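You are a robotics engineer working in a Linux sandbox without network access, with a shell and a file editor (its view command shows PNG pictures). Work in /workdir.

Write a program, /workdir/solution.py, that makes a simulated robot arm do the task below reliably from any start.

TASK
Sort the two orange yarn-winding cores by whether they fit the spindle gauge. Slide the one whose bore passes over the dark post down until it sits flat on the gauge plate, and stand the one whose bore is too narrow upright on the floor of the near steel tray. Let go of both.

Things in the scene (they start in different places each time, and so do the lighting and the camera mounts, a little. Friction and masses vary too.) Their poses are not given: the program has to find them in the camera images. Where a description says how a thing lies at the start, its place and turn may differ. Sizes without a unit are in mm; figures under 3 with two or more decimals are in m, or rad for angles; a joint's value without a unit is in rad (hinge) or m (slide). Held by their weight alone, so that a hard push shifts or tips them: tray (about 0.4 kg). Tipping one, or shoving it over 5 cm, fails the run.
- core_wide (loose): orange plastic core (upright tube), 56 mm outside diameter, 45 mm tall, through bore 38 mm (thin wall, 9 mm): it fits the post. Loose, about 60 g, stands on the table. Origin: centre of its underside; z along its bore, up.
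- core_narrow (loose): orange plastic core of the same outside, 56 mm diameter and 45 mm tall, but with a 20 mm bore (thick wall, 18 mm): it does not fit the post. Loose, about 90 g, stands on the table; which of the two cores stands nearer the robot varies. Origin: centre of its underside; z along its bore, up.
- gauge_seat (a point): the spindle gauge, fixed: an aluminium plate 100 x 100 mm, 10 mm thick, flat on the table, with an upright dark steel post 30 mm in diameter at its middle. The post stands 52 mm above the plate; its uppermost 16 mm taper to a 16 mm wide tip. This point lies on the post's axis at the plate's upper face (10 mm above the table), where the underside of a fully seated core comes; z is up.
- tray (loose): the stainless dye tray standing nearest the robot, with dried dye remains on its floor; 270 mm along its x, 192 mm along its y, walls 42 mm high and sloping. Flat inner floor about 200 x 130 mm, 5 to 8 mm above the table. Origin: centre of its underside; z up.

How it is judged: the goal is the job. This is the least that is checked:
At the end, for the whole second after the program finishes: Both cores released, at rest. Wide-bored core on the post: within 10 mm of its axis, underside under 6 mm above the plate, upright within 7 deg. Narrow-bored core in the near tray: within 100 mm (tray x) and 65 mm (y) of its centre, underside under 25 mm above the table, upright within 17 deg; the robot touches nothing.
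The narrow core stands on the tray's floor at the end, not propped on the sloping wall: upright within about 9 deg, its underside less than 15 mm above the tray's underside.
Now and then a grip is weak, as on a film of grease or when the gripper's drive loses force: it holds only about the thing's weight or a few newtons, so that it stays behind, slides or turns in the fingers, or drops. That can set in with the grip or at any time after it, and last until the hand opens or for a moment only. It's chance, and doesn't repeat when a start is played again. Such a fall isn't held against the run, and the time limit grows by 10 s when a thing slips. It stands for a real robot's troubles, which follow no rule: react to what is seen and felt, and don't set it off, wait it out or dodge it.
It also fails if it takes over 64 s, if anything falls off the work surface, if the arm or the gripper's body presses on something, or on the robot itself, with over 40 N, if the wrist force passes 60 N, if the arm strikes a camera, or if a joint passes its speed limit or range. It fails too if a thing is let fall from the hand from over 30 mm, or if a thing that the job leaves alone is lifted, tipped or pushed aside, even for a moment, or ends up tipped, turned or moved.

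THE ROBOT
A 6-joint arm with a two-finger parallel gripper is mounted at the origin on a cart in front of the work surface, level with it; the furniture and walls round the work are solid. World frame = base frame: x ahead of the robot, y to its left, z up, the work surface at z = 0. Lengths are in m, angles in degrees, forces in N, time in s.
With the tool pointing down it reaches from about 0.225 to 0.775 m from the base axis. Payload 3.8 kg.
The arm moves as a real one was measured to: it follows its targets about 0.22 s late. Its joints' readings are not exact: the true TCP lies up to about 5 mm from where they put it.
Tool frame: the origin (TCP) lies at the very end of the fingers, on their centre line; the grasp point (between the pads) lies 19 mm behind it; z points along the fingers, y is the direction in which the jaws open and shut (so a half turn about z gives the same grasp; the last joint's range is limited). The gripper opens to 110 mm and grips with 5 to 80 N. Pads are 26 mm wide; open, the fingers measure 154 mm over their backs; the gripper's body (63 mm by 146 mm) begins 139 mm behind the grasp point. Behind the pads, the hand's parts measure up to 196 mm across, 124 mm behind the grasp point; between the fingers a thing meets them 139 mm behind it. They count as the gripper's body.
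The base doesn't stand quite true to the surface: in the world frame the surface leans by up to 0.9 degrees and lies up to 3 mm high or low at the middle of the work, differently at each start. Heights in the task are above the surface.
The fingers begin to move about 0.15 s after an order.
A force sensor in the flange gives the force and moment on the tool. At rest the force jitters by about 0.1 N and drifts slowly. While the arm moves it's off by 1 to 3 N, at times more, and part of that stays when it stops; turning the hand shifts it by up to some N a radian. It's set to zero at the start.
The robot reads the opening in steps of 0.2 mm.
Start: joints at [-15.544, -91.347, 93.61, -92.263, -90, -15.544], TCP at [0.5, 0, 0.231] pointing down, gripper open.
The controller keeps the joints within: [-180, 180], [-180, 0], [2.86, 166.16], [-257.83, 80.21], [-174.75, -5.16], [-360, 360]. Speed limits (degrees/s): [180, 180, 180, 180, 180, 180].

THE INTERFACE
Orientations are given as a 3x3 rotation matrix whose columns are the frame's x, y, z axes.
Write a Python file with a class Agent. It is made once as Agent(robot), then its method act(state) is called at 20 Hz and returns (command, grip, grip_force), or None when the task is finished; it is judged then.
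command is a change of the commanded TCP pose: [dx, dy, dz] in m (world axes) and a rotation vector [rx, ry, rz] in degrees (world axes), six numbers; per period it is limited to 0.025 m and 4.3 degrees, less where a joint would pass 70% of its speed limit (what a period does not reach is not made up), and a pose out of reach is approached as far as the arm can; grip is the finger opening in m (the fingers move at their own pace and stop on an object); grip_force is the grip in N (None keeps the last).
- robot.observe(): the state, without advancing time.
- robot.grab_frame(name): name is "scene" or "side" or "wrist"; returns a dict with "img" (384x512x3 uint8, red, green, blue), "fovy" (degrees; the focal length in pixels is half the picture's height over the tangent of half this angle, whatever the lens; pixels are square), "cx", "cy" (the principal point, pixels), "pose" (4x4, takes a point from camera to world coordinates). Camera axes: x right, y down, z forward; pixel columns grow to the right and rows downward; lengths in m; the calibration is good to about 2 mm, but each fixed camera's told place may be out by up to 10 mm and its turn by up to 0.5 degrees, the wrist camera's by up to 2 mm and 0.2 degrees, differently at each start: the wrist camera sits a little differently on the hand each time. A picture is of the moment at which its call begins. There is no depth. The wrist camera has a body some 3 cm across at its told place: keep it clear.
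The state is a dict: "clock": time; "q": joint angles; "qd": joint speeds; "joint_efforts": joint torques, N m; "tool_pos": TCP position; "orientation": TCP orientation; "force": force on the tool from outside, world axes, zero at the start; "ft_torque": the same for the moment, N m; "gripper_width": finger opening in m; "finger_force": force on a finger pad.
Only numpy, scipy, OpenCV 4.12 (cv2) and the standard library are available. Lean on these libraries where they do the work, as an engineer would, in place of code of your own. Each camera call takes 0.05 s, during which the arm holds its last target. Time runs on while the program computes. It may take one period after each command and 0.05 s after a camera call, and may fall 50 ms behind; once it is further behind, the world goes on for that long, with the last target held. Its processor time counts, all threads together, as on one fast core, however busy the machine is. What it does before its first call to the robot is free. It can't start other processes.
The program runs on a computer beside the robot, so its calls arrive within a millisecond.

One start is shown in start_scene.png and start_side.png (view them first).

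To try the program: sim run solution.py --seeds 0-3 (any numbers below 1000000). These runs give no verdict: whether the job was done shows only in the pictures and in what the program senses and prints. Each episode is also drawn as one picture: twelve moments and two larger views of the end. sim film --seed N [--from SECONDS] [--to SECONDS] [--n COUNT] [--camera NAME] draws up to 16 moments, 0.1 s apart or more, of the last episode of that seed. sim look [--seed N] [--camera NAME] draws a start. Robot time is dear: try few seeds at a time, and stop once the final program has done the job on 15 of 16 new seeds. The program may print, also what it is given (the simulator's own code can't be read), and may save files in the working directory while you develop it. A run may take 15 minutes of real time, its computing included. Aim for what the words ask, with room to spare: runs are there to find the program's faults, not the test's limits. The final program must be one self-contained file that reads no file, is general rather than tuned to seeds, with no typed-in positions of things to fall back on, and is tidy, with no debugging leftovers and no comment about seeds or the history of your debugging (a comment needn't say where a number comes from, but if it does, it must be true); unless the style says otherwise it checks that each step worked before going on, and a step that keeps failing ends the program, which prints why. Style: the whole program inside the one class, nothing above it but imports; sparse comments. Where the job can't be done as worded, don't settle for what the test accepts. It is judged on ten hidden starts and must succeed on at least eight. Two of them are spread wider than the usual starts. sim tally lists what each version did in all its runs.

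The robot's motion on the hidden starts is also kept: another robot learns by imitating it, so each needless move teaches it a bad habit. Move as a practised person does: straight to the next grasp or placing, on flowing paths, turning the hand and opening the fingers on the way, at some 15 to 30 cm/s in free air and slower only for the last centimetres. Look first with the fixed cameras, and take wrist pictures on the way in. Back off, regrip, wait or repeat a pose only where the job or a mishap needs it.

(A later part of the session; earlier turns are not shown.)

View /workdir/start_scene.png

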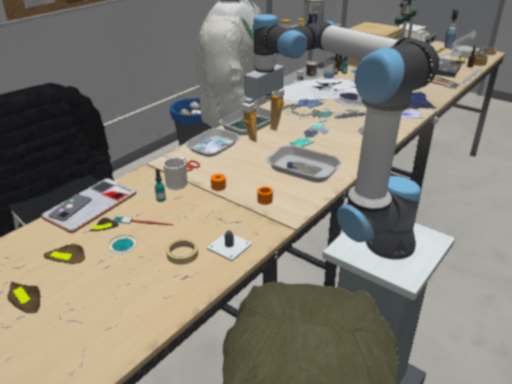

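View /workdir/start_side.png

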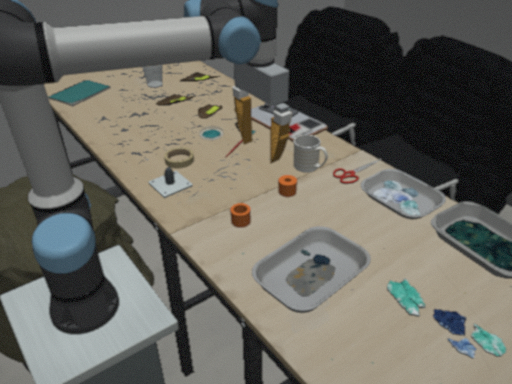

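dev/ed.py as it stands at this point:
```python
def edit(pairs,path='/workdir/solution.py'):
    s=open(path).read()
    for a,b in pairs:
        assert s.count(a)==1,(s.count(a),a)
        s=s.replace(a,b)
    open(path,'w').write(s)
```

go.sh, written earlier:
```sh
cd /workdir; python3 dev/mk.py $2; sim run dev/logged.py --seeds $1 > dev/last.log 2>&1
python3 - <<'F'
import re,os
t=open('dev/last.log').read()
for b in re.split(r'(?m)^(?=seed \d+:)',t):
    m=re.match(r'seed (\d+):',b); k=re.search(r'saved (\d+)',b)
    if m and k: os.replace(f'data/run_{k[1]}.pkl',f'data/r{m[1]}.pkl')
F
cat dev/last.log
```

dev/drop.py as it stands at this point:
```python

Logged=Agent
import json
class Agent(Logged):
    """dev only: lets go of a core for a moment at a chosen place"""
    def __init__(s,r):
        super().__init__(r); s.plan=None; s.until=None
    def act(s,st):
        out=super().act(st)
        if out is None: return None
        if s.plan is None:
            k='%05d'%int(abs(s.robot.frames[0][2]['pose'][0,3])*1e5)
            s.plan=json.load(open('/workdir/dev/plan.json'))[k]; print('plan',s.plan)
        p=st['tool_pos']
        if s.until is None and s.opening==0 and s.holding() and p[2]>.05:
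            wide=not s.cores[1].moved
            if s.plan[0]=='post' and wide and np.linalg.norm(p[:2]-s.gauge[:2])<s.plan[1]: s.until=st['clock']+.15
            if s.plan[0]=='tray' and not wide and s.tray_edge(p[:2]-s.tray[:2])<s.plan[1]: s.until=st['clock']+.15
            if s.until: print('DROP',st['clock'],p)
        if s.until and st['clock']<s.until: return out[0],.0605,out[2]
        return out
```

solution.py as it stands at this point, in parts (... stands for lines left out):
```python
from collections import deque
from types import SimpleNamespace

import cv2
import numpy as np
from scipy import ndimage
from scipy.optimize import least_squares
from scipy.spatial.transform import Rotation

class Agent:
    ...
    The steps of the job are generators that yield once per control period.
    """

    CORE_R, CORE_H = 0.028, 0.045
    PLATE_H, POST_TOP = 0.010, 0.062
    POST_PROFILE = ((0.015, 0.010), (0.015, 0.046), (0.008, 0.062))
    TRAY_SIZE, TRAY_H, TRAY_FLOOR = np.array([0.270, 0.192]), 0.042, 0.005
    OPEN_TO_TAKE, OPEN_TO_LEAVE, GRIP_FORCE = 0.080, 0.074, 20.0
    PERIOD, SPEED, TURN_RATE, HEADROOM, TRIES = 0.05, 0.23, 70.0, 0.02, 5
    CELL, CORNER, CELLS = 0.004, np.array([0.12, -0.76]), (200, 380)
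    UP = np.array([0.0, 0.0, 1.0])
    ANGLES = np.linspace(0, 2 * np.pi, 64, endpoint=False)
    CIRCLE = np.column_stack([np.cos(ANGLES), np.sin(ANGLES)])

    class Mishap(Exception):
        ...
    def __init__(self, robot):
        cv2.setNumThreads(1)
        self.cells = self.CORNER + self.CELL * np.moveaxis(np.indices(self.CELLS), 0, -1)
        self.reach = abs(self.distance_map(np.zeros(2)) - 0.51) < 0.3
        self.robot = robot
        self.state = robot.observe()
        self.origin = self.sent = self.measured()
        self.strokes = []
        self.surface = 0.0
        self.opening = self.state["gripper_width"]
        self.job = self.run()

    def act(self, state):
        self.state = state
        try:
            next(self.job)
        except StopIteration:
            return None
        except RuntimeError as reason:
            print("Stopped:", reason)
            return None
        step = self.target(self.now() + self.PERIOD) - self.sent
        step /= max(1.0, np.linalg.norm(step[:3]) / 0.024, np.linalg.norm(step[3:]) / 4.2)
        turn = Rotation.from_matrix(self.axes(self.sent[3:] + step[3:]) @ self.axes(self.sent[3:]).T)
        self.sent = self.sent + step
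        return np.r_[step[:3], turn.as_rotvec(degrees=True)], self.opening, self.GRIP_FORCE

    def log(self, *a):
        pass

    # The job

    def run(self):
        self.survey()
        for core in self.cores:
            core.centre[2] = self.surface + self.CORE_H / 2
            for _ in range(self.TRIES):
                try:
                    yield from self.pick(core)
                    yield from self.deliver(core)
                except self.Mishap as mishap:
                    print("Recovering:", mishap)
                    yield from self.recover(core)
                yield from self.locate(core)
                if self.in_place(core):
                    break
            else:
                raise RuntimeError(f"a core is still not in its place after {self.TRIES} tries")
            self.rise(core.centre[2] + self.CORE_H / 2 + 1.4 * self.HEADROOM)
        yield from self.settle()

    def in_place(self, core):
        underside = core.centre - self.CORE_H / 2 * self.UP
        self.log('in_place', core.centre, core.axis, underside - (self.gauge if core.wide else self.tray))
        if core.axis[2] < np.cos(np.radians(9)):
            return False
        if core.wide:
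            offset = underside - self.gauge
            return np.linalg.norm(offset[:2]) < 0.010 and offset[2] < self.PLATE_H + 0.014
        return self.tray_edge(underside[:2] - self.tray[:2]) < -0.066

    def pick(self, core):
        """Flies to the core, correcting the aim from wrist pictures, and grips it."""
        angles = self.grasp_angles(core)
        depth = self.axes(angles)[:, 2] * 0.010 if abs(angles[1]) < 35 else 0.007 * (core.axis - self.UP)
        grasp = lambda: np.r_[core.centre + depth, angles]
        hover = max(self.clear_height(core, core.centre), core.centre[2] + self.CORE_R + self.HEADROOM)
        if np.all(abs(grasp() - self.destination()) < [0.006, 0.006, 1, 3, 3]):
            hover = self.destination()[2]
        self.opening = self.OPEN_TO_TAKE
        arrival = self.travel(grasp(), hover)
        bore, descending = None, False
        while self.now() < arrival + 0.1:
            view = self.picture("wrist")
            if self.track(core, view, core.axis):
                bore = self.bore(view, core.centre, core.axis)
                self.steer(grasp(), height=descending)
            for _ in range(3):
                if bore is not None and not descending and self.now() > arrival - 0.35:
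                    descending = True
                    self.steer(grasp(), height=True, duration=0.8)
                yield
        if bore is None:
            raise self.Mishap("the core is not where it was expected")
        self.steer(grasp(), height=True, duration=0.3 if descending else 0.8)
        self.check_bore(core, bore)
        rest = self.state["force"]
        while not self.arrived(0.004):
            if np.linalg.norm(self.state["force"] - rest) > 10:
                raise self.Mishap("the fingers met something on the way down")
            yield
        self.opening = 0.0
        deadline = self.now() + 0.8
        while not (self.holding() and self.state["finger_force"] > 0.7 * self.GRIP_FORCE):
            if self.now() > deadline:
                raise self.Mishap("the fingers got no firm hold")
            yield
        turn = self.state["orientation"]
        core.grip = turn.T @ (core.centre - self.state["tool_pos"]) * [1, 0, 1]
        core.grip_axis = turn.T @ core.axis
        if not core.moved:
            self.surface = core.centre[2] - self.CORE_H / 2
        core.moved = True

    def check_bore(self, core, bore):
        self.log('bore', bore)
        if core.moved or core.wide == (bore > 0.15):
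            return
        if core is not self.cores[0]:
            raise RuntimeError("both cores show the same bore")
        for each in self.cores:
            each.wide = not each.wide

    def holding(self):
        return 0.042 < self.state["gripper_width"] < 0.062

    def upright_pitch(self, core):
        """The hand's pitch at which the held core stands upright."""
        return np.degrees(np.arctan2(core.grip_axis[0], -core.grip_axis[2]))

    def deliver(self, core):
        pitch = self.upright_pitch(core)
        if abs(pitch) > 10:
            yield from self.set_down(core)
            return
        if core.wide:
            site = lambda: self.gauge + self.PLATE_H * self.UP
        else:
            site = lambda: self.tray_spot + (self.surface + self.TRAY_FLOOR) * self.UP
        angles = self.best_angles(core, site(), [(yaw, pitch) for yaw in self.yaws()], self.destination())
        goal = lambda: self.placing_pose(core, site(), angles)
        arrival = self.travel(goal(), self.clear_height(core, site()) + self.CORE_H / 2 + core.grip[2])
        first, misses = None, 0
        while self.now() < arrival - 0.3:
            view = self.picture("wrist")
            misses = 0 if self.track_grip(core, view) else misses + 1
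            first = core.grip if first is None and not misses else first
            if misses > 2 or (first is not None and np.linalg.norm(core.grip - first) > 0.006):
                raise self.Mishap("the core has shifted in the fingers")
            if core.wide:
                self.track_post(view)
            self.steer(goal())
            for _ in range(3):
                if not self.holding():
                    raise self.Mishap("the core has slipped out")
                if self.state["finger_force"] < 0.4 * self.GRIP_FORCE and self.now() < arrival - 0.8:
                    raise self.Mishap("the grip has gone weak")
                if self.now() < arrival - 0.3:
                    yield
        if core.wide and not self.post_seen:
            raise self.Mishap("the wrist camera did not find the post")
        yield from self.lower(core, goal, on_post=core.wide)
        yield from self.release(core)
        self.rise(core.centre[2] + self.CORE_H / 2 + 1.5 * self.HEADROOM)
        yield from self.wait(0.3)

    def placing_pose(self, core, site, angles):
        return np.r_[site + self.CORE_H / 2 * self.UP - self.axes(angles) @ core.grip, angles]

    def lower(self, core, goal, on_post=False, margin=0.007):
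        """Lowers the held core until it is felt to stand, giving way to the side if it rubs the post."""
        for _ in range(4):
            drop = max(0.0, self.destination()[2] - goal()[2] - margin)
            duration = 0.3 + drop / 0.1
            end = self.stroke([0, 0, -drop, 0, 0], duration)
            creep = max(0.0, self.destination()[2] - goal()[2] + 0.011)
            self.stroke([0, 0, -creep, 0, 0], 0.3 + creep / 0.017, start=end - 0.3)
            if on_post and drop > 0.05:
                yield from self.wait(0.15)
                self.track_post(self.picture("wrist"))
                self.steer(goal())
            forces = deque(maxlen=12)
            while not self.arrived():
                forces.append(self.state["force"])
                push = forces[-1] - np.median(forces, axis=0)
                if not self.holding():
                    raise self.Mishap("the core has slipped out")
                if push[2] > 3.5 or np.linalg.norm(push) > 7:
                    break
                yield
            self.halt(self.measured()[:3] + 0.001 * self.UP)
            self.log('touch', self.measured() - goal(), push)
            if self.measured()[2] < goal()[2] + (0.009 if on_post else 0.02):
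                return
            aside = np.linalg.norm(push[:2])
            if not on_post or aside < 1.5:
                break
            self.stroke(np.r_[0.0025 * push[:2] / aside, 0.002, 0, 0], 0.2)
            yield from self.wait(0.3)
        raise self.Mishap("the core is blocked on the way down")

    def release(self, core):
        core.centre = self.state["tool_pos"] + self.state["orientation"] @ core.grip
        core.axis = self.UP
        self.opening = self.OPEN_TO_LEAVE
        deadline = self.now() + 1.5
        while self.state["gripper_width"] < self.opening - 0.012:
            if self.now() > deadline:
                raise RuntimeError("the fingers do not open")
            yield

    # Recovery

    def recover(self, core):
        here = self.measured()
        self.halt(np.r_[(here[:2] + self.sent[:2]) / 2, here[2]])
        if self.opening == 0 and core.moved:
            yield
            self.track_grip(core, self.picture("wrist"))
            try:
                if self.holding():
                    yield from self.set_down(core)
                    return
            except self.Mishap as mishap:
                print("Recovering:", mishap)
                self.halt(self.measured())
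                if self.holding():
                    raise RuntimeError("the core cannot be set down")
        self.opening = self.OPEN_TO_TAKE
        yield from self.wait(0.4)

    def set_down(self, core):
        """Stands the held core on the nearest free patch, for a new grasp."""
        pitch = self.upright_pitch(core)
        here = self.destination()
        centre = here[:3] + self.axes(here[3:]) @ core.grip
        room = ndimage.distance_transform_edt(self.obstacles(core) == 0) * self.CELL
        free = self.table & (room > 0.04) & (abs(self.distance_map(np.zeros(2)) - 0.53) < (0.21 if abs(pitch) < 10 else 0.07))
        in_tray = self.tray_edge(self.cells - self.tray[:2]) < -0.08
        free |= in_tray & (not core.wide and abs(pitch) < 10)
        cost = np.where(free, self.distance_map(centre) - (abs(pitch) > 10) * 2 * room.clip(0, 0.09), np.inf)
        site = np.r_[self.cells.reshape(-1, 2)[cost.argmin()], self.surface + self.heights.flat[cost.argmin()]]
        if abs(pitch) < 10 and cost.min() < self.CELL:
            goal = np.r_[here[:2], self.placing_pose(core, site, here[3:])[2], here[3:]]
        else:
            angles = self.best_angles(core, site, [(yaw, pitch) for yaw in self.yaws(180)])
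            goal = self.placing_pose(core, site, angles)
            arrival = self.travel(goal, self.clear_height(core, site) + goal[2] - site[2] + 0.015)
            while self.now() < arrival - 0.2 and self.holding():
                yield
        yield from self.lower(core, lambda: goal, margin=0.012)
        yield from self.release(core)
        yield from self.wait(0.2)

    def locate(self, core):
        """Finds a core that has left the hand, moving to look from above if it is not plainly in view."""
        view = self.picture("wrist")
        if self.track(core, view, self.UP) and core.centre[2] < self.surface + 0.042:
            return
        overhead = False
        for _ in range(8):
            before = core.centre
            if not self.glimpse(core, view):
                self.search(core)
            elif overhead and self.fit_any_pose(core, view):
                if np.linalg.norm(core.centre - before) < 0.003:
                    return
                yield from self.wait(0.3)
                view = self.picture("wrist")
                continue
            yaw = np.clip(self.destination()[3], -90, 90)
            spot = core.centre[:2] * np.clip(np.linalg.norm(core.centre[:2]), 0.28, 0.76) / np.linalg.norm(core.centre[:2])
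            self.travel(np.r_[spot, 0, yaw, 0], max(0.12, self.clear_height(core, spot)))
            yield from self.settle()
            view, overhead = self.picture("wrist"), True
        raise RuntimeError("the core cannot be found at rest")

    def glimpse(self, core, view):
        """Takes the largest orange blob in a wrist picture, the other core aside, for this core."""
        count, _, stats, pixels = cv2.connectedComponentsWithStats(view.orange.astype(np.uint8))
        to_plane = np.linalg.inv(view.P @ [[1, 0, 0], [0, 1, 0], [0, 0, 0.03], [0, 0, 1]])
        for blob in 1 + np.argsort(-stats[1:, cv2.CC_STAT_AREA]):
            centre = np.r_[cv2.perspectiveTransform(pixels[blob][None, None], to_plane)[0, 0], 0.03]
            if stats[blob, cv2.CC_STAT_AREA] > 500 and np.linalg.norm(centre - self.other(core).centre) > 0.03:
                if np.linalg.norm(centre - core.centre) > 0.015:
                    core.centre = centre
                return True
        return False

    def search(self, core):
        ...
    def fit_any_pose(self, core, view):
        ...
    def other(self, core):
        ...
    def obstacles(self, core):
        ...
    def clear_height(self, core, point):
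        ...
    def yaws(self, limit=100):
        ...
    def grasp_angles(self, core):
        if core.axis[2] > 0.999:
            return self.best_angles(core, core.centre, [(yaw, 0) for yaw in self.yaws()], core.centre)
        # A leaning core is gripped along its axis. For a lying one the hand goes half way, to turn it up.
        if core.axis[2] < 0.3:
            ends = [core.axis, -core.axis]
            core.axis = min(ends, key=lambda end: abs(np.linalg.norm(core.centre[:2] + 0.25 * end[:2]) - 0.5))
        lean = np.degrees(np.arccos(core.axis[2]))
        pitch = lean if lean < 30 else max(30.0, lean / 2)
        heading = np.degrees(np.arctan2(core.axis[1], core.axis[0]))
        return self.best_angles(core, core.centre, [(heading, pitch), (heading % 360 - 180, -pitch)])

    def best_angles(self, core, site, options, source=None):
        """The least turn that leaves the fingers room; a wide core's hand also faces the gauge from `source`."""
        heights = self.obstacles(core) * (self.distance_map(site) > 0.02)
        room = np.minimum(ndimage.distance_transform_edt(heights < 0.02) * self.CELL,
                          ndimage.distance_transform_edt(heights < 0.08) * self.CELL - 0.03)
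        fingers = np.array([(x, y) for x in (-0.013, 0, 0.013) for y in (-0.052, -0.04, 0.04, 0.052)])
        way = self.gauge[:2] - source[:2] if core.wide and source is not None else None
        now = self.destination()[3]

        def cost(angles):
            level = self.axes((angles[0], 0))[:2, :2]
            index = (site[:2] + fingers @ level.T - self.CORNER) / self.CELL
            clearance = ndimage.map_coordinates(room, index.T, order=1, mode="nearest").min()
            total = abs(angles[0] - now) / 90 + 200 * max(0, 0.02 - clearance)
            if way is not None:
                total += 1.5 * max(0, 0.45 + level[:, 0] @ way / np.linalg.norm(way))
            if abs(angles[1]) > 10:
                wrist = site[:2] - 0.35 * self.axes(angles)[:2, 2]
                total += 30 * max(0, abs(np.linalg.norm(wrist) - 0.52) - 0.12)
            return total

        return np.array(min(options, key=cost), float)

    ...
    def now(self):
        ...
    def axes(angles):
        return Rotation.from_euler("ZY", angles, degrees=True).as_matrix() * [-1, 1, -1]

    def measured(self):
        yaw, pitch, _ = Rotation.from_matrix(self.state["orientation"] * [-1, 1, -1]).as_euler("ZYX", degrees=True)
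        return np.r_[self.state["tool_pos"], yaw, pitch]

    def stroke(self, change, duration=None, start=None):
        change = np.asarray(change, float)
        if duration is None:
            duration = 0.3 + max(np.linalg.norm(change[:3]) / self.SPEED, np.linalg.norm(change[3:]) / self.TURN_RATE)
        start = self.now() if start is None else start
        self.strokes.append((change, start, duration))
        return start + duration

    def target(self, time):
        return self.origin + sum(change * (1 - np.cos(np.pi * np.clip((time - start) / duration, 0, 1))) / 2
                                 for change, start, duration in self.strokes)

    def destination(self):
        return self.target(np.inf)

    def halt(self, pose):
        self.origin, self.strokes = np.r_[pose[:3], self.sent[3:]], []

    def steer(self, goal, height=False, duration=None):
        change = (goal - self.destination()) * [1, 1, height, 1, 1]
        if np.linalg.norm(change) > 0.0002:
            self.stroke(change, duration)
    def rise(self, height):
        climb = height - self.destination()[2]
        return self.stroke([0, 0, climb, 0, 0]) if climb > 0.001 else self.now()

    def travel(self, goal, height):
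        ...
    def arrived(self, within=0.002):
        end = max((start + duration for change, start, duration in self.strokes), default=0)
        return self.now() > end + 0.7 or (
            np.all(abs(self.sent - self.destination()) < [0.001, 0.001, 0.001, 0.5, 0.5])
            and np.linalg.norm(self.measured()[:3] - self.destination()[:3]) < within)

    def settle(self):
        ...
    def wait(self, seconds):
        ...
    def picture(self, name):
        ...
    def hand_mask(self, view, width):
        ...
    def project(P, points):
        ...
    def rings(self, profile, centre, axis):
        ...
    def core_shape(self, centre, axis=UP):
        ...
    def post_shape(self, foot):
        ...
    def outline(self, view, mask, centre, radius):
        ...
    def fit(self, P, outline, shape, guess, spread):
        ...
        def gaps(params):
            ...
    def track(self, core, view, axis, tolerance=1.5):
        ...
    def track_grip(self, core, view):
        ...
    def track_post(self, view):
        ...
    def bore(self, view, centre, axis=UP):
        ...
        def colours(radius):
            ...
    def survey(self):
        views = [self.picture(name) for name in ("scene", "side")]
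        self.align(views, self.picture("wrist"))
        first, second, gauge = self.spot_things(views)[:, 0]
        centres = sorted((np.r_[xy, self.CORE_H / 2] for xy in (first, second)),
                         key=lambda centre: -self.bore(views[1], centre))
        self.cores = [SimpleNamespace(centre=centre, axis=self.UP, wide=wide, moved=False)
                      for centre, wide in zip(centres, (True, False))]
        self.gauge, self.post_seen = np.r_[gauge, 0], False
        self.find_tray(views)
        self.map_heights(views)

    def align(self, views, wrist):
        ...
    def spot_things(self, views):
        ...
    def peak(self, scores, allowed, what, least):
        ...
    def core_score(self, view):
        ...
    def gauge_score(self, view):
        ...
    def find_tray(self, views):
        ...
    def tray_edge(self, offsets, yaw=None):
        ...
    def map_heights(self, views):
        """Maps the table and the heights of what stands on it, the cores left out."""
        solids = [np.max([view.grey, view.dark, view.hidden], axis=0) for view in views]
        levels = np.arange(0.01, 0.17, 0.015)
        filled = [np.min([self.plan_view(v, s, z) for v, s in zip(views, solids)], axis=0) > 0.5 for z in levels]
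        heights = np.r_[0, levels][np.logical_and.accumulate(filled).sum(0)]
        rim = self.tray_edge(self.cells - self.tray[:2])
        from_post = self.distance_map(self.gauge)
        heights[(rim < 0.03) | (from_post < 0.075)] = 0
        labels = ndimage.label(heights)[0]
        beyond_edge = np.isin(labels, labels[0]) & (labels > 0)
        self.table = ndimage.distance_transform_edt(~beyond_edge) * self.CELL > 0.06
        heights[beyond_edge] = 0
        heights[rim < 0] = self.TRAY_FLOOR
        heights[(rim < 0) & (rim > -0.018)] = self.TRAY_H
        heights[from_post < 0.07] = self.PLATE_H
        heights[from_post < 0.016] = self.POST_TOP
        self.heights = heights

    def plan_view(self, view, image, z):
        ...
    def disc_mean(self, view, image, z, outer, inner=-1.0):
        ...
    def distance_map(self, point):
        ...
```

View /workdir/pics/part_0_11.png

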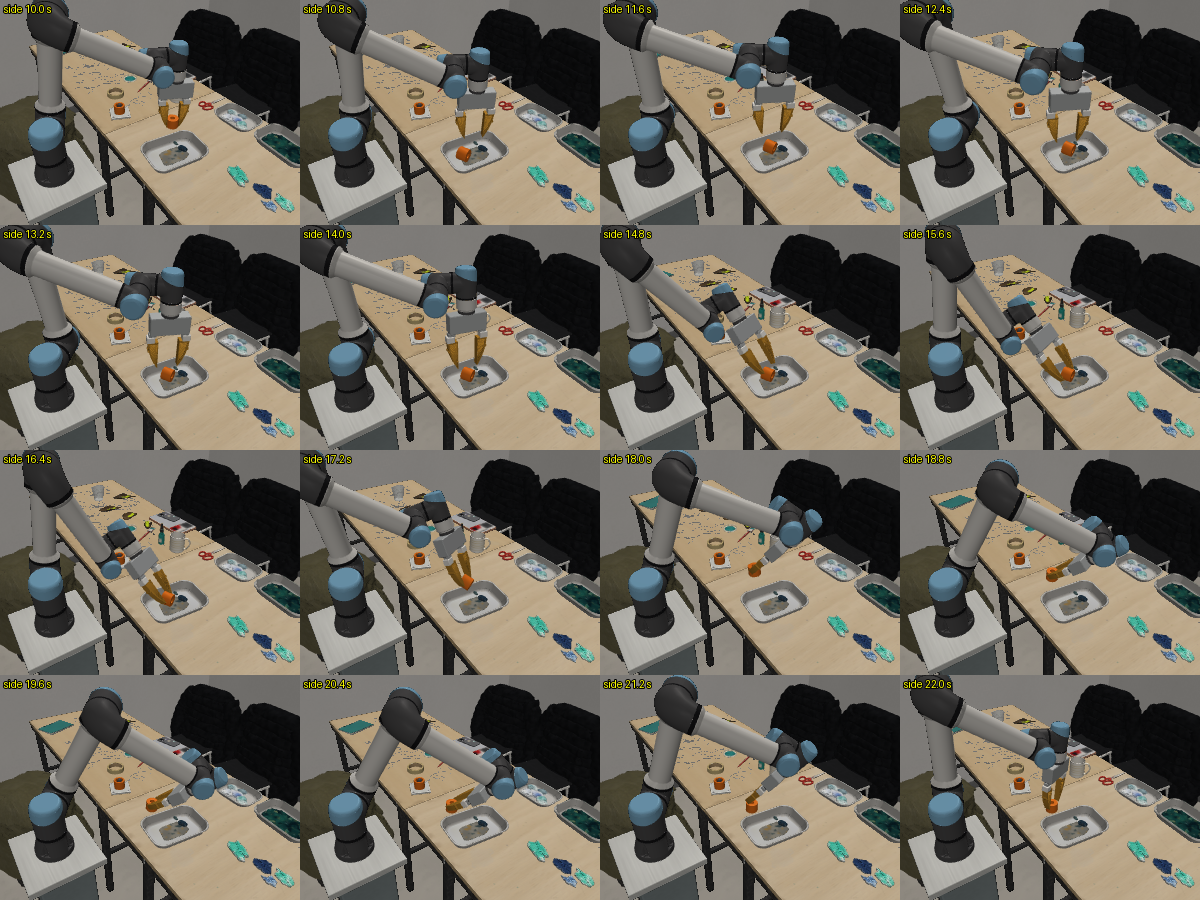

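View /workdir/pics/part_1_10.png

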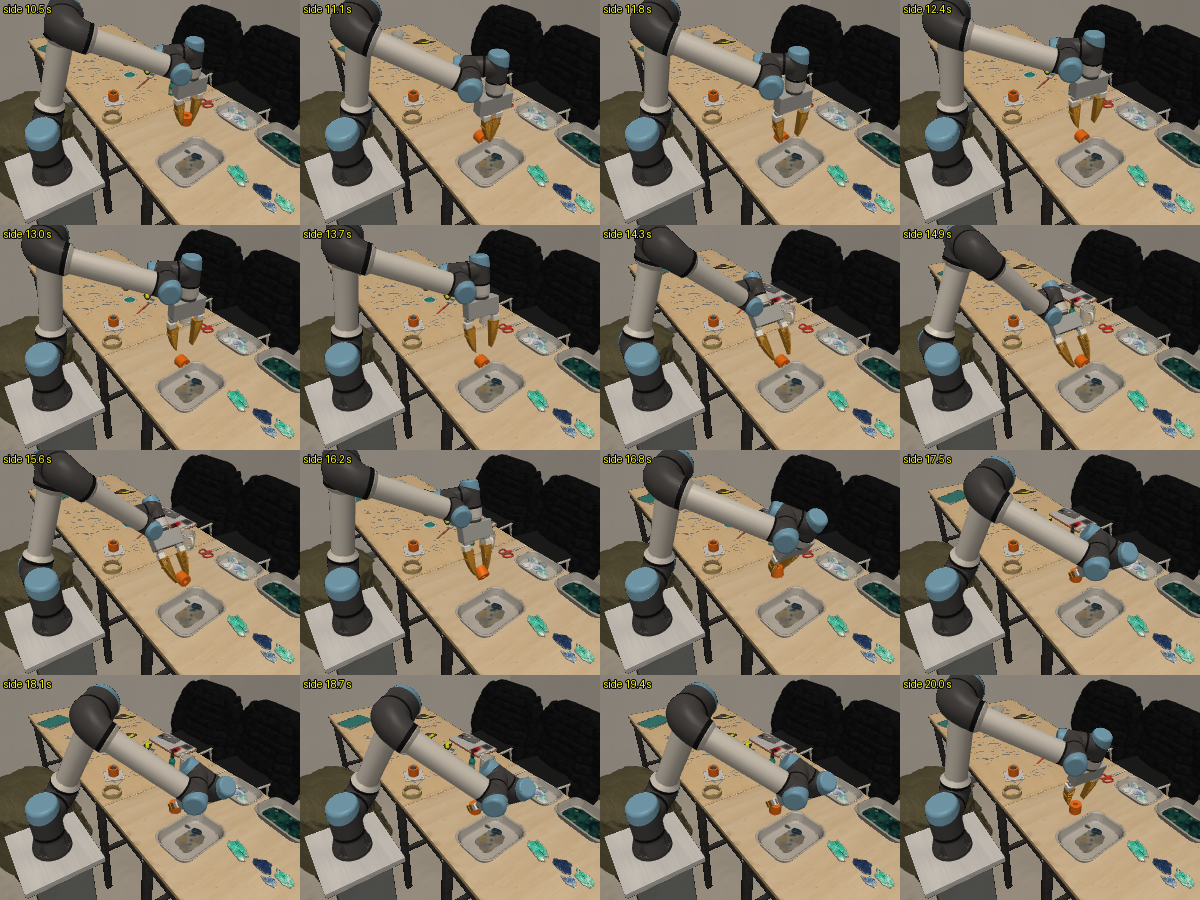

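```bash
cd /workdir; cp solution.py dev/src.py; sed -i "s#/workdir/solution.py#/workdir/dev/src.py#" dev/mk.py dev/ed.py; python3 - <<'E'
import sys; sys.path.insert(0,'dev')
from ed import edit
s=open('dev/src.py').read()
i=s.index("    def act(self, state):"); j=s.index("    def locate(self, core):")
s=s[:i]+'''    def act(self, state):
        self.state = state
        self.forces.append(state["force"])
        try:
            next(self.job)
        except StopIteration:
            return None
        except RuntimeError as reason:
            print("Stopped:", reason)
            return None
        return self.command(), self.opening, self.GRIP_FORCE

    def log(self, *a):
        pass

    # The job

    def run(self):
        self.survey()
        for core in self.cores:
            core.centre[2] = self.surface + self.CORE_H / 2
            for _ in range(self.TRIES):
                try:
                    yield from self.pick(core)
                    yield from self.deliver(core)
                except self.Mishap as mishap:
                    print("Recovering:", mishap)
                    yield from self.recover(core)
                yield from self.locate(core)
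                if self.in_place(core):
                    break
            else:
                raise RuntimeError(f"a core is still not in its place after {self.TRIES} tries")
            self.rise_clear(core)
        yield from self.settle()

    def in_place(self, core):
        underside = core.centre - self.CORE_H / 2 * self.UP
        self.log('in_place', core.centre, core.axis, underside - (self.gauge if core.wide else self.tray))
        if core.axis[2] < np.cos(np.radians(7 if core.wide else 9)):
            return False
        if core.wide:
            offset = underside - self.gauge
            return np.linalg.norm(offset[:2]) < 0.010 and offset[2] < self.PLATE_H + 0.012
        return self.tray_edge(underside[:2] - self.tray[:2]) < -0.066

    def pick(self, core):
        """Flies to the core, correcting the aim from wrist pictures, and comes down around it."""
        angles = self.grasp_angles(core)
        depth = self.GRASP_DEPTH * np.cos(np.radians(angles[1])) * self.axes(angles)[:, 2]
        grasp = lambda: np.r_[core.centre + depth, angles]
        hover = max(self.clear_height(core, core.centre), core.centre[2] + self.CORE_R + self.HEADROOM)
        if np.all(abs(grasp() - self.destination()) < [0.008, 0.008, np.inf, 3, 3]):
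            hover = self.destination()[2]
        self.opening = self.OPEN_TO_TAKE
        arrival = self.travel(grasp(), hover)
        bore, descending = None, False
        for tick in count():
            if tick % 3 == 0 and (self.now() < arrival + 0.15 or not descending):
                view = self.picture("wrist")
                if self.track(core, view, core.axis):
                    bore = self.bore(view, core.centre, core.axis)
                    self.steer(grasp(), height=descending)
            if descending:
                if self.arrived(0.004):
                    break
                if np.linalg.norm(self.push()) > 8:
                    core.blocked_yaws.append(angles[0])
                    raise self.Mishap("the fingers met something on the way down")
            elif bore is not None and self.now() > arrival - (0.1 if core.moved else 0.35):
                descending = True
                drop = abs(self.destination()[2] - grasp()[2])
                self.steer(grasp(), height=True, duration=0.3 + drop / (0.07 if core.moved else 0.13))
            elif self.now() > arrival + 0.5:
                raise self.Mishap("the core is not where it was expected")
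            yield
        if not core.moved and self.upright(core):
            self.surface = core.centre[2] - self.CORE_H / 2
            self.check_bore(core, bore)
        yield from self.grip(core)

    def check_bore(self, core, bore):
        """The close view of the bore overrules what the fixed cameras made of it."""
        self.log('bore', bore)
        if core.wide == (bore > 0.15):
            return
        if self.other(core).moved:
            raise RuntimeError("both cores show the same bore")
        for each in self.cores:
            each.wide = not each.wide

    def grip(self, core):
        turn = self.state["orientation"]
        core.grip = turn.T @ (core.centre - self.state["tool_pos"]) * [1, 0, 1]
        core.grip_axis, core.moved = turn.T @ core.axis, True
        self.opening = self.SHUT
        deadline = self.now() + 0.8
        while not (self.holding() and self.state["finger_force"] > 0.7 * self.GRIP_FORCE):
            if self.now() > deadline:
                self.opening = self.OPEN_TO_TAKE
                raise self.Mishap("the fingers got no firm hold")
            yield

    def holding(self):
        return self.opening == self.SHUT and 0.039 < self.state["gripper_width"] < 0.062

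    def upright(self, core):
        return core.axis[2] > 0.999

    def held_by_ends(self, core):
        return abs(core.grip_axis[1]) > 0.7

    def righting_pitch(self, core):
        """The hand's pitch at which the held core stands upright."""
        return 0.0 if self.held_by_ends(core) else np.degrees(np.arctan2(core.grip_axis[0], -core.grip_axis[2]))

    def deliver(self, core):
        pitch = self.righting_pitch(core)
        if abs(pitch) > 10 or self.held_by_ends(core):
            yield from self.set_down(core)
            return
        if core.wide:
            site = lambda: np.r_[self.gauge[:2], self.surface + self.PLATE_H]
        else:
            site = lambda: np.r_[self.tray_spot[:2], self.surface + self.TRAY_FLOOR]
        angles = self.best_angles(core, site(), [(yaw, pitch) for yaw in self.yaws()], core.centre)
        goal = lambda: self.placing_pose(core, site(), angles)
        yield from self.carry(core, site(), goal)
        if core.wide and not self.post_seen:
            raise self.Mishap("the wrist camera did not find the post")
        yield from self.lower(core, goal, on_post=core.wide)
        yield from self.release(core)
        self.rise_clear(core)
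        yield from self.wait(0.3)

    def placing_pose(self, core, site, angles):
        return np.r_[site + self.CORE_H / 2 * self.UP - self.axes(angles) @ core.grip, angles]

    def carry(self, core, site, goal):
        """Flies the core to above its goal, watching the grip and sighting the post on the way."""
        arrival = self.travel(goal(), self.clear_height(core, site) + goal()[2] - site[2])
        first, misses = None, 0
        for tick in count():
            if not self.holding():
                raise self.Mishap("the core has slipped out")
            if self.state["finger_force"] < 0.4 * self.GRIP_FORCE and self.now() < arrival - 0.8:
                raise self.Mishap("the grip has gone weak")
            if self.now() > arrival - 0.3:
                return
            if tick % 3 == 0:
                view = self.picture("wrist")
                misses = 0 if self.track_grip(core, view) else misses + 1
                if first is None and not misses:
                    first = core.grip
                if misses > 3 or (first is not None and np.linalg.norm(core.grip - first) > 0.006):
                    raise self.Mishap("the core has shifted in the fingers")
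                if core.wide:
                    self.track_post(view)
                self.steer(goal())
            yield

    def lower(self, core, goal, on_post=False, slow_from=0.007, overrun=0.011):
        """Lowers the held core until it is felt to stand, giving way to the side if it rubs the post."""
        for attempt in range(4):
            drop = max(0.0, self.destination()[2] - goal()[2] - slow_from)
            end = self.stroke([0, 0, -drop, 0, 0], 0.3 + drop / (0.05 if attempt else 0.1))
            creep = max(0.0, self.destination()[2] - goal()[2] + overrun)
            self.stroke([0, 0, -creep, 0, 0], 0.3 + creep / 0.018, start=end - 0.3)
            if on_post and not attempt:
                yield from self.wait(0.15)
                self.track_post(self.picture("wrist"))
                self.steer(goal())
            push = np.zeros(3)
            while not (push[2] > 3.5 or np.linalg.norm(push) > 7 or self.arrived()):
                yield
                push = self.push()
                if not self.holding():
                    raise self.Mishap("the core has slipped out")
            self.halt(self.state["tool_pos"] + 0.001 * self.UP)
            self.log('touch', self.measured() - goal(), push)
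            if self.state["tool_pos"][2] > goal()[2] + 0.009:
                yield
                self.track_grip(core, self.picture("wrist"))
            if self.state["tool_pos"][2] < goal()[2] + (0.009 if on_post else 0.02):
                return
            aside = push[:2] / np.linalg.norm(push[:2]) if on_post and np.linalg.norm(push[:2]) > 1.5 else np.zeros(2)
            self.stroke(np.r_[0.0025 * aside, 0.002, 0, 0], 0.2)
            yield from self.wait(0.4)
        raise self.Mishap("the core is blocked on the way down")

    def release(self, core):
        core.centre = self.state["tool_pos"] + self.state["orientation"] @ core.grip
        self.opening = self.OPEN_TO_LEAVE
        deadline = self.now() + 1.5
        while self.state["gripper_width"] < self.opening - 0.012:
            if self.now() > deadline:
                raise RuntimeError("the fingers do not open")
            yield

    def rise_clear(self, core):
        self.rise(core.centre[2] + self.CORE_H / 2 + 1.5 * self.HEADROOM)

    # Recovery

    def recover(self, core):
        self.stop()
        if self.holding():
            yield
            self.track_grip(core, self.picture("wrist"))
            try:
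                yield from self.set_down(core)
                return
            except self.Mishap as mishap:
                if self.holding():
                    raise RuntimeError(f"the core cannot be set down: {mishap}")
                self.stop()
        self.opening = self.OPEN_TO_TAKE
        yield from self.wait(0.4)

    def stop(self):
        """Ends the move; an empty hand that was going down also draws back a little."""
        here = self.state["tool_pos"]
        back = 0.012 * (self.sent[2] < here[2] and not self.holding())
        self.halt(np.r_[(here[:2] + self.sent[:2]) / 2, here[2] + back])

    def set_down(self, core):
        """Puts the held core on the nearest free patch, for a new grasp."""
        pitch, here = self.righting_pitch(core), self.destination()
        simple = abs(pitch) < 10 and not self.held_by_ends(core)
        room = ndimage.distance_transform_edt(self.obstacles(core) == 0) * self.CELL
        free = self.table & (room > 0.036) & (abs(self.distance_map(np.zeros(2)) - 0.53) < (0.24 if simple else 0.07))
        if simple and not core.wide:
            free |= self.tray_edge(self.cells - self.tray[:2]) < -0.08
        distance = self.distance_map(here[:3] + self.axes(here[3:]) @ core.grip)
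        cell = np.where(free, distance - (0 if simple else 2 * room.clip(0, 0.09)), np.inf).argmin()
        site = np.r_[self.cells.reshape(-1, 2)[cell], self.surface + self.heights.flat[cell]]
        angles = here[3:]
        if not simple or distance.flat[cell] > self.CELL or abs(angles[1] - pitch) > 3:
            angles = self.best_angles(core, site, [(yaw, pitch) for yaw in self.yaws(175)])
            goal = self.placing_pose(core, site, angles)
            arrival = self.travel(goal, self.clear_height(core, site) + goal[2] - site[2] + 0.015)
            while self.now() < arrival - 0.2:
                if not self.holding():
                    raise self.Mishap("the core has slipped out")
                yield
        slid = max(0.0, core.grip[2] + self.GRASP_DEPTH)
        yield from self.lower(core, lambda: self.placing_pose(core, site, angles), slow_from=0.012, overrun=0.007 + slid)
        yield from self.release(core)
        yield from self.wait(0.2)

'''+s[j:]
open('dev/src.py','w').write(s)
edit([
("from collections import deque\n","from collections import deque\nfrom itertools import count\n"),
("OPEN_TO_TAKE, OPEN_TO_LEAVE, GRIP_FORCE = 0.080, 0.074, 20.0","OPEN_TO_TAKE, OPEN_TO_LEAVE, SHUT = 0.080, 0.074, 0.030\n    GRIP_FORCE, GRASP_DEPTH = 20.0, 0.010"),
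("0.05, 0.23, 70.0","0.05, 0.22, 65.0"),
("        self.strokes = []\n","        self.strokes = []\n        self.forces, self.recent = deque(maxlen=10), deque(maxlen=10)\n"),
("        count, _, stats, pixels =","        _, _, stats, pixels ="),
("        if core.axis[2] > 0.999:\n            return self.best","        if self.upright(core):\n            return self.best"),
("""        # A leaning core is gripped along its axis. For a lying one the hand goes half way, to turn it up.
        if core.axis[2] < 0.3:
            ends""","""        # A leaning core is gripped along its axis. For a lying one the hand leans half way, to turn it up;
        # if that leaves a finger no room, it is first moved by its ends.
        lying = core.axis[2] < 0.3
        if lying:
            ends"""),
("""        return self.best_angles(core, core.centre, [(heading, pitch), (heading % 360 - 180, -pitch)])
""","""        options = [(heading, pitch), (heading % 360 - 180, -pitch)]
        blocked = any(abs((yaw - heading + 90) % 180 - 90) < 20 for yaw in core.blocked_yaws)
        if lying and (blocked or self.clearance(self.room(core, core.centre), core.centre, heading) < 0.008):
            options = [(heading % 180 - 90, 0)]
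        return self.best_angles(core, core.centre, options)

    def room(self, core, site):
        \"\"\"Distance to whatever a finger could strike near a site; tall things get a wider berth.\"\"\"
        heights = self.obstacles(core) * (self.distance_map(site) > 0.02)
        return np.minimum(ndimage.distance_transform_edt(heights < 0.02) * self.CELL,
                          ndimage.distance_transform_edt(heights < 0.08) * self.CELL - 0.03)

    def clearance(self, room, site, yaw):
        fingers = np.array([(x, y) for x in (-0.013, 0, 0.013) for y in (-0.052, -0.04, 0.04, 0.052)])
        index = (site[:2] + fingers @ self.axes((yaw, 0))[:2, :2].T - self.CORNER) / self.CELL
        return ndimage.map_coordinates(room, index.T, order=1, mode="nearest").min()
"""),
("""        heights = self.obstacles(core) * (self.distance_map(site) > 0.02)
        room = np.minimum(ndimage.distance_transform_edt(heights < 0.02) * self.CELL,
                          ndimage.distance_transform_edt(heights < 0.08) * self.CELL - 0.03)
        fingers = np.array([(x, y) for x in (-0.013, 0, 0.013) for y in (-0.052, -0.04, 0.04, 0.052)])
        way =""","""        room = self.room(core, site)
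        way ="""),
("""            level = self.axes((angles[0], 0))[:2, :2]
            index = (site[:2] + fingers @ level.T - self.CORNER) / self.CELL
            clearance = ndimage.map_coordinates(room, index.T, order=1, mode="nearest").min()
            total = abs(angles[0] - now) / 90 + 200 * max(0, 0.02 - clearance)
            if way is not None:
                total += 1.5 * max(0, 0.45 + level[:, 0] @ way / np.linalg.norm(way))
""","""            yaw = angles[0]
            total = abs(yaw - now) / 90 + 200 * max(0, 0.02 - self.clearance(room, site, yaw))
            total += sum(3 * (abs(yaw - blocked) < 25) for blocked in core.blocked_yaws)
            if way is not None:
                total += 1.5 * max(0, 0.45 - np.cos(np.radians(yaw) - np.arctan2(way[1], way[0])))
"""),
("wide=wide, moved=False)","wide=wide, moved=False, blocked_yaws=[])"),
("""    def stroke(self, change, duration=None, start=None):""","""    def push(self):
        \"\"\"The sudden part of the force on the tool; the sensor's slow errors drop out.\"\"\"
        return self.forces[-1] - np.median(self.forces, axis=0)

    def command(self):
        step = self.target(self.now() + self.PERIOD) - self.sent
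        step /= max(1.0, np.linalg.norm(step[:3]) / 0.022, np.linalg.norm(step[3:] * [1, 2]) / 3.8)
        position, turn = self.sent[:3], self.axes(self.sent[3:])
        self.sent = self.sent + step
        self.recent.append(self.sent)
        # Whatever the controller cut from earlier commands shows at rest, and is made up then.
        if len(self.recent) == self.recent.maxlen and np.ptp(self.recent, axis=0).max() < 1e-6:
            position, turn = self.state["tool_pos"], self.state["orientation"]
            self.recent.clear()
        change = Rotation.from_matrix(self.axes(self.sent[3:]) @ turn.T)
        return np.r_[self.sent[:3] - position, change.as_rotvec(degrees=True)]

    def stroke(self, change, duration=None, start=None):"""),
("""            duration = 0.3 + max(np.linalg.norm(change[:3]) / self.SPEED, np.linalg.norm(change[3:]) / self.TURN_RATE)
""","""            duration = 0.3 + max(np.linalg.norm(change[:3]) / self.SPEED,
                                 np.linalg.norm(change[3:] * [1, 2]) / self.TURN_RATE)
"""),
("""    def halt(self, pose):
        self.origin, self.strokes = np.r_[pose[:3], self.sent[3:]], []""","""    def halt(self, position):
        self.origin, self.strokes = np.r_[position, self.sent[3:]], []"""),
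("if climb > 0.001 else","if climb > 0.004 else"),
("self.now() > end + 0.7 or","self.now() > end + 1.0 or"),
("np.linalg.norm(self.measured()[:3] - self.destination()[:3])","np.linalg.norm(self.state[\"tool_pos\"] - self.destination()[:3])"),
("""        heights[(rim < 0) & (rim > -0.018)] = self.TRAY_H""","""        heights[(rim < 0) & (rim > -0.02)] = self.TRAY_H"""),
])
E
sed -i 's/s.opening==0 and s.holding/s.holding/' dev/drop.py
echo '{"42302":["post",0.33],"41083":["post",0.16],"41856":["tray",0.04],"43442":["tray",0.1],"40997":["tray",0.06],"40321":["tray",-0.085]}' > dev/plan.json
bash dev/go.sh 8-13 dev/drop.py | grep -vE '^ +[0-9.]+ (core|grip|post) .* 0\.[0-6][0-9]* [0-9]+$'
```

```text
seed 8: ran (9.62 s, 0.78 s of it while the program computed)
  peaks (forces smoothed over 0.04 s; joint_speed as a share of its limit): {'wrist_N': 2.73, 'joint_speed': 0.26}
  printed:
    plan ['post', 0.33]
    2.17 bore 0.4014
    DROP 3.0167 [0.6022 0.0721 0.0564]
    Recovering: the grip has gone weak
    3.92 core [0.6002 0.067  0.0183] 12.8678 73
    4.95 core [0.8357 0.0351 0.03  ] 11.1638 127
    4.95 any [0.8247 0.0476 0.0504] [-0.586  -0.2346  0.7756] [3.1042 4.0762 2.2532 3.2973 1.9049 3.0401 1.9486 3.3582 2.715 ]
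    6.44 core [0.8388 0.0444 0.0857] 2.9012 178
    6.44 any [0.8434 0.0391 0.0602] [-0.1141 -0.4722  0.8741] [1.2172 1.0849 1.4888 1.5811 1.0944 1.3135 3.375  1.3869 6.9379]
    7.07 core [0.8389 0.0429 0.088 ] 3.0399 182
    7.07 any [0.8436 0.0381 0.0612] [-0.1099 -0.4798  0.8704] [1.4235 1.1787 1.6716 1.6401 2.2872 1.1327 3.9328 1.4398 8.5777]
    7.26 core [0.8388 0.0427 0.0885] 3.0208 180
    7.26 any [0.8424 0.0406 0.0732] [-0.0864 -0.2285  0.9697] [1.6068 1.154  7.7232 1.6514 2.2878 2.6903 4.952  1.5138 8.5255]
    7.60 core [0.8388 0.0427 0.0892] 2.9793 178
    7.60 any [0.8418 0.0415 0.0781] [-0.1008 -0.1835  0.9778] [1.4827 0.8499 1.5608 1.5408 2.2156 3.1298 3.2783 1.5743 7.7483]
    7.79 core [0.8389 0.0428 0.0885] 3.0149 180
    7.79 any [0.8436 0.0378 0.0606] [-0.1096 -0.4875  0.8662] [1.3629 1.5269 1.5791 1.654  1.0888 2.108  4.0123 1.4034 8.88  ]
    8.28 core [0.8388 0.0427 0.0887] 3.0528 180
    8.28 any [0.8436 0.0377 0.0606] [-0.11   -0.4832  0.8686] [1.4166 1.0426 3.3161 1.3807 1.3644 1.0745 3.2089 1.3518 6.433 ]
    Stopped: the core cannot be found at rest
    saved 42302
seed 9: ran (19.57 s, 0.27 s of it while the program computed)
  peaks (forces smoothed over 0.04 s; joint_speed as a share of its limit): {'wrist_N': 26.49, 'joint_speed': 0.37}
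  printed:
    plan ['post', 0.16]
    1.96 bore 0.3291
    DROP 3.6083 [0.4976 0.1115 0.0935]
    Recovering: the core has shifted in the fingers
    4.01 grip [ 0.0079 -0.0123  0.0881] 2.7231 134
    5.46 core [0.5036 0.1859 0.0354] 2.81 182
    5.46 any [0.4989 0.1867 0.0237] [ 0.0718 -0.2409  0.9679] [0.216  0.216  1.6717 1.7633 0.216  3.1758 2.7283 2.0357 3.3931]
    5.87 core [0.5038 0.186  0.0362] 2.9743 181
    5.87 any [0.4988 0.1866 0.0232] [ 0.0709 -0.2448  0.967 ] [0.2276 0.2274 1.6881 1.8892 0.2361 1.7994 3.1339 2.2611 2.983 ]
    5.87 in_place [0.4988 0.1866 0.0232] [ 0.0709 -0.2448  0.967 ] [-0.0001 -0.0785  0.0051]
    11.32 touch [ 0.0002 -0.      0.0018  0.0037 -0.007 ] [-3.0602 -0.0457 16.8377]
    11.87 in_place [0.5011 0.2634 0.0302] [0. 0. 1.] [0.0009 0.     0.012 ]
    14.37 bore 0.0067
    17.12 touch [-0.     -0.0002  0.0027  0.0016 -0.0131] [-0.3829  2.4238  7.082 ]
    17.67 core [ 0.5456 -0.2256  0.0258] 0.7757 235
    17.67 in_place [ 0.5456 -0.2256  0.0258] [0. 0. 1.] [-0.0104 -0.0016  0.0033]
    saved 41083
seed 10: ran (29.77 s, 0.27 s of it while the program computed)
  peaks (forces smoothed over 0.04 s; joint_speed as a share of its limit): {'wrist_N': 25.87, 'joint_speed': 0.37}
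  printed:
    plan ['tray', 0.04]
    2.62 bore 0.4167
    6.12 touch [0.0001 0.     0.0047 0.0182 0.0006] [-3.2394 -2.1181 16.9917]
    6.67 in_place [0.4389 0.3141 0.0332] [0. 0. 1.] [0.0012 0.0005 0.0149]
    9.57 bore 0.0193
    DROP 10.9667 [ 0.5612 -0.1452  0.0726]
    11.32 grip [0.0027 0.0019 0.0482] 5.1438 227
    Recovering: the core has slipped out
    12.87 core [ 0.4989 -0.244   0.0281] 3.2272 185
    12.87 any [ 0.4979 -0.2456  0.0262] [-0.3856  0.9203  0.0661] [2.823  1.1742 3.1905 3.157  1.0388 0.4092 0.9219 0.4085 0.9249]
    13.22 core [ 0.4991 -0.2443  0.0272] 3.18 184
    13.22 any [ 0.4979 -0.2456  0.0261] [-0.3856  0.9203  0.0665] [2.9834 2.7766 3.0313 3.0772 1.0265 0.4109 0.9719 0.4107 0.9631]
    13.22 in_place [ 0.4979 -0.2456  0.0261] [-0.3856  0.9203  0.0665] [0.0219 0.0304 0.0036]
    21.07 touch [ 0.0001  0.      0.0018 -0.0039 -0.0018] [0.3262 0.0601 5.7424]
    21.52 in_place [ 0.4995 -0.0931  0.0201] [0. 0. 1.] [ 0.0235  0.1829 -0.0024]
    27.37 touch [ 0.0004 -0.     -0.0005 -0.0001  0.0177] [-0.4575  1.6659  9.907 ]
    27.92 core [ 0.4658 -0.2762  0.0231] 1.1561 248
    27.92 in_place [ 0.4658 -0.2762  0.0231] [0. 0. 1.] [-0.0102 -0.0002  0.0006]
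    saved 41856
seed 11: ran (29.77 s, 0.33 s of it while the program computed)
  peaks (forces smoothed over 0.04 s; joint_speed as a share of its limit): {'wrist_N': 25.53, 'joint_speed': 0.33}
  printed:
    plan ['tray', 0.1]
    2.36 bore 0.4595
    4.11 post [0.4159 0.2247] 1.0716 140
    4.31 post [0.417  0.2236] 1.1444 120
    5.76 touch [ 0.     -0.      0.0018  0.0037  0.0054] [-0.8095 -1.107   4.5803]
    6.31 in_place [0.42   0.2219 0.0255] [0. 0. 1.] [0.0011 0.0004 0.0126]
    7.16 core [0.6373 0.0649 0.0129] 0.8066 136
    7.36 core [0.6352 0.0658 0.0129] 1.0344 99
    7.56 core [0.6337 0.0663 0.0129] 0.7113 116
    8.46 bore 0.0075
    DROP 10.0583 [ 0.5631 -0.0256  0.0701]
    10.41 grip [-0.0114  0.0001  0.0161] 2.5705 168
    Recovering: the core has slipped out
    12.61 core [ 0.5258 -0.023   0.0142] 3.5749 175
    12.61 any [ 0.5245 -0.0232  0.0173] [ 0.1129 -0.9936  0.0014] [3.2257 3.1306 1.066  3.3031 1.3716 0.1948 1.3107 0.1948 1.0784]
    12.96 core [ 0.5257 -0.0231  0.014 ] 3.557 174
    13.01 any [ 0.5244 -0.0234  0.0174] [ 0.1125 -0.9936  0.0002] [3.5126 2.9681 1.2019 3.5005 1.1293 0.2348 1.7598 0.2348 1.1704]
    13.01 in_place [ 0.5244 -0.0234  0.0174] [ 0.1125 -0.9936  0.0002] [ 0.0644  0.1646 -0.0051]
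    20.96 touch [ 0.0001  0.0003  0.001  -0.0097 -0.026 ] [-3.5282 -0.4672 14.5608]
    21.41 in_place [ 0.5295 -0.0174  0.0171] [0. 0. 1.] [ 0.0695  0.1706 -0.0054]
    27.31 touch [ 0.      0.0002  0.0012 -0.0017 -0.0098] [-0.3951  1.0859  5.7414]
    27.86 in_place [ 0.4494 -0.1863  0.0206] [0. 0. 1.] [-0.0106  0.0017 -0.0019]
    saved 43442
seed 12: ran (20.58 s, 0.23 s of it while the program computed)
  peaks (forces smoothed over 0.04 s; joint_speed as a share of its limit): {'wrist_N': 29.8, 'joint_speed': 0.35}
  printed:
    plan ['tray', 0.06]
    2.33 bore 0.4502
    5.78 touch [ 0.0002  0.     -0.0034  0.0105 -0.0141] [-4.3657 -0.4789 18.6269]
    6.33 in_place [0.3984 0.2093 0.0301] [0. 0. 1.] [0.0012 0.0004 0.0073]
    9.18 bore 0.0103
    DROP 10.7333 [ 0.5641 -0.1617  0.079 ]
    11.08 grip [0.0062 0.0013 0.0416] 5.0874 194
    Recovering: the core has slipped out
    12.98 core [ 0.5053 -0.3268  0.0298] 0.7379 183
    13.03 any [ 0.5058 -0.3269  0.0309] [-0.0306  0.0414  0.9987] [0.2172 0.2172 0.5902 1.3629 0.2172 2.7703 3.362  3.3647 3.0121]
    13.38 any [ 0.5058 -0.327   0.0308] [-0.0309  0.0378  0.9988] [0.2116 0.2099 1.4072 1.4411 0.2116 2.3322 3.0726 3.0959 3.3305]
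    13.38 in_place [ 0.5058 -0.327   0.0308] [-0.0309  0.0378  0.9988] [ 0.0578 -0.043   0.0083]
    18.18 touch [ 0.0003 -0.0003  0.0005  0.0026  0.0293] [-0.7381  3.8294 14.9292]
    18.73 core [ 0.4375 -0.2827  0.0284] 0.8251 261
    18.73 in_place [ 0.4375 -0.2827  0.0284] [0. 0. 1.] [-0.0105  0.0013  0.0059]
    saved 40997
seed 13: ran (13.09 s, 0.19 s of it while the program computed)
  peaks (forces smoothed over 0.04 s; joint_speed as a share of its limit): {'wrist_N': 24.9, 'joint_speed': 0.21}
  printed:
    plan ['tray', -0.085]
    2.59 bore 0.5201
    5.29 touch [ 0.0001  0.      0.0033 -0.0007 -0.0113] [-3.2504 -1.0093 16.2866]
    5.84 in_place [0.5126 0.2946 0.0328] [0. 0. 1.] [0.0011 0.0002 0.0137]
    7.89 bore 0.0091
    DROP 10.3417 [ 0.4117 -0.2141  0.0693]
    10.69 touch [ 0.0004  0.0001  0.0271 -0.0034 -0.0064] [-1.8689  2.575  15.0568]
    10.79 grip [-0.0105 -0.0012  0.0167] 0.9384 160
    11.39 core [ 0.42   -0.2233  0.0235] 0.7989 234
    11.39 in_place [ 0.42   -0.2233  0.0235] [0. 0. 1.] [-0.      0.0007  0.001 ]
    saved 40321
seed 8 drawn, picture: /workdir/pics/film_39_8.png
seed 9 drawn, picture: /workdir/pics/film_39_9.png
seed 10 drawn, picture: /workdir/pics/film_39_10.png
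seed 11 drawn, picture: /workdir/pics/film_39_11.png
seed 12 drawn, picture: /workdir/pics/film_39_12.png
seed 13 drawn, picture: /workdir/pics/film_39_13.png
6 run
```

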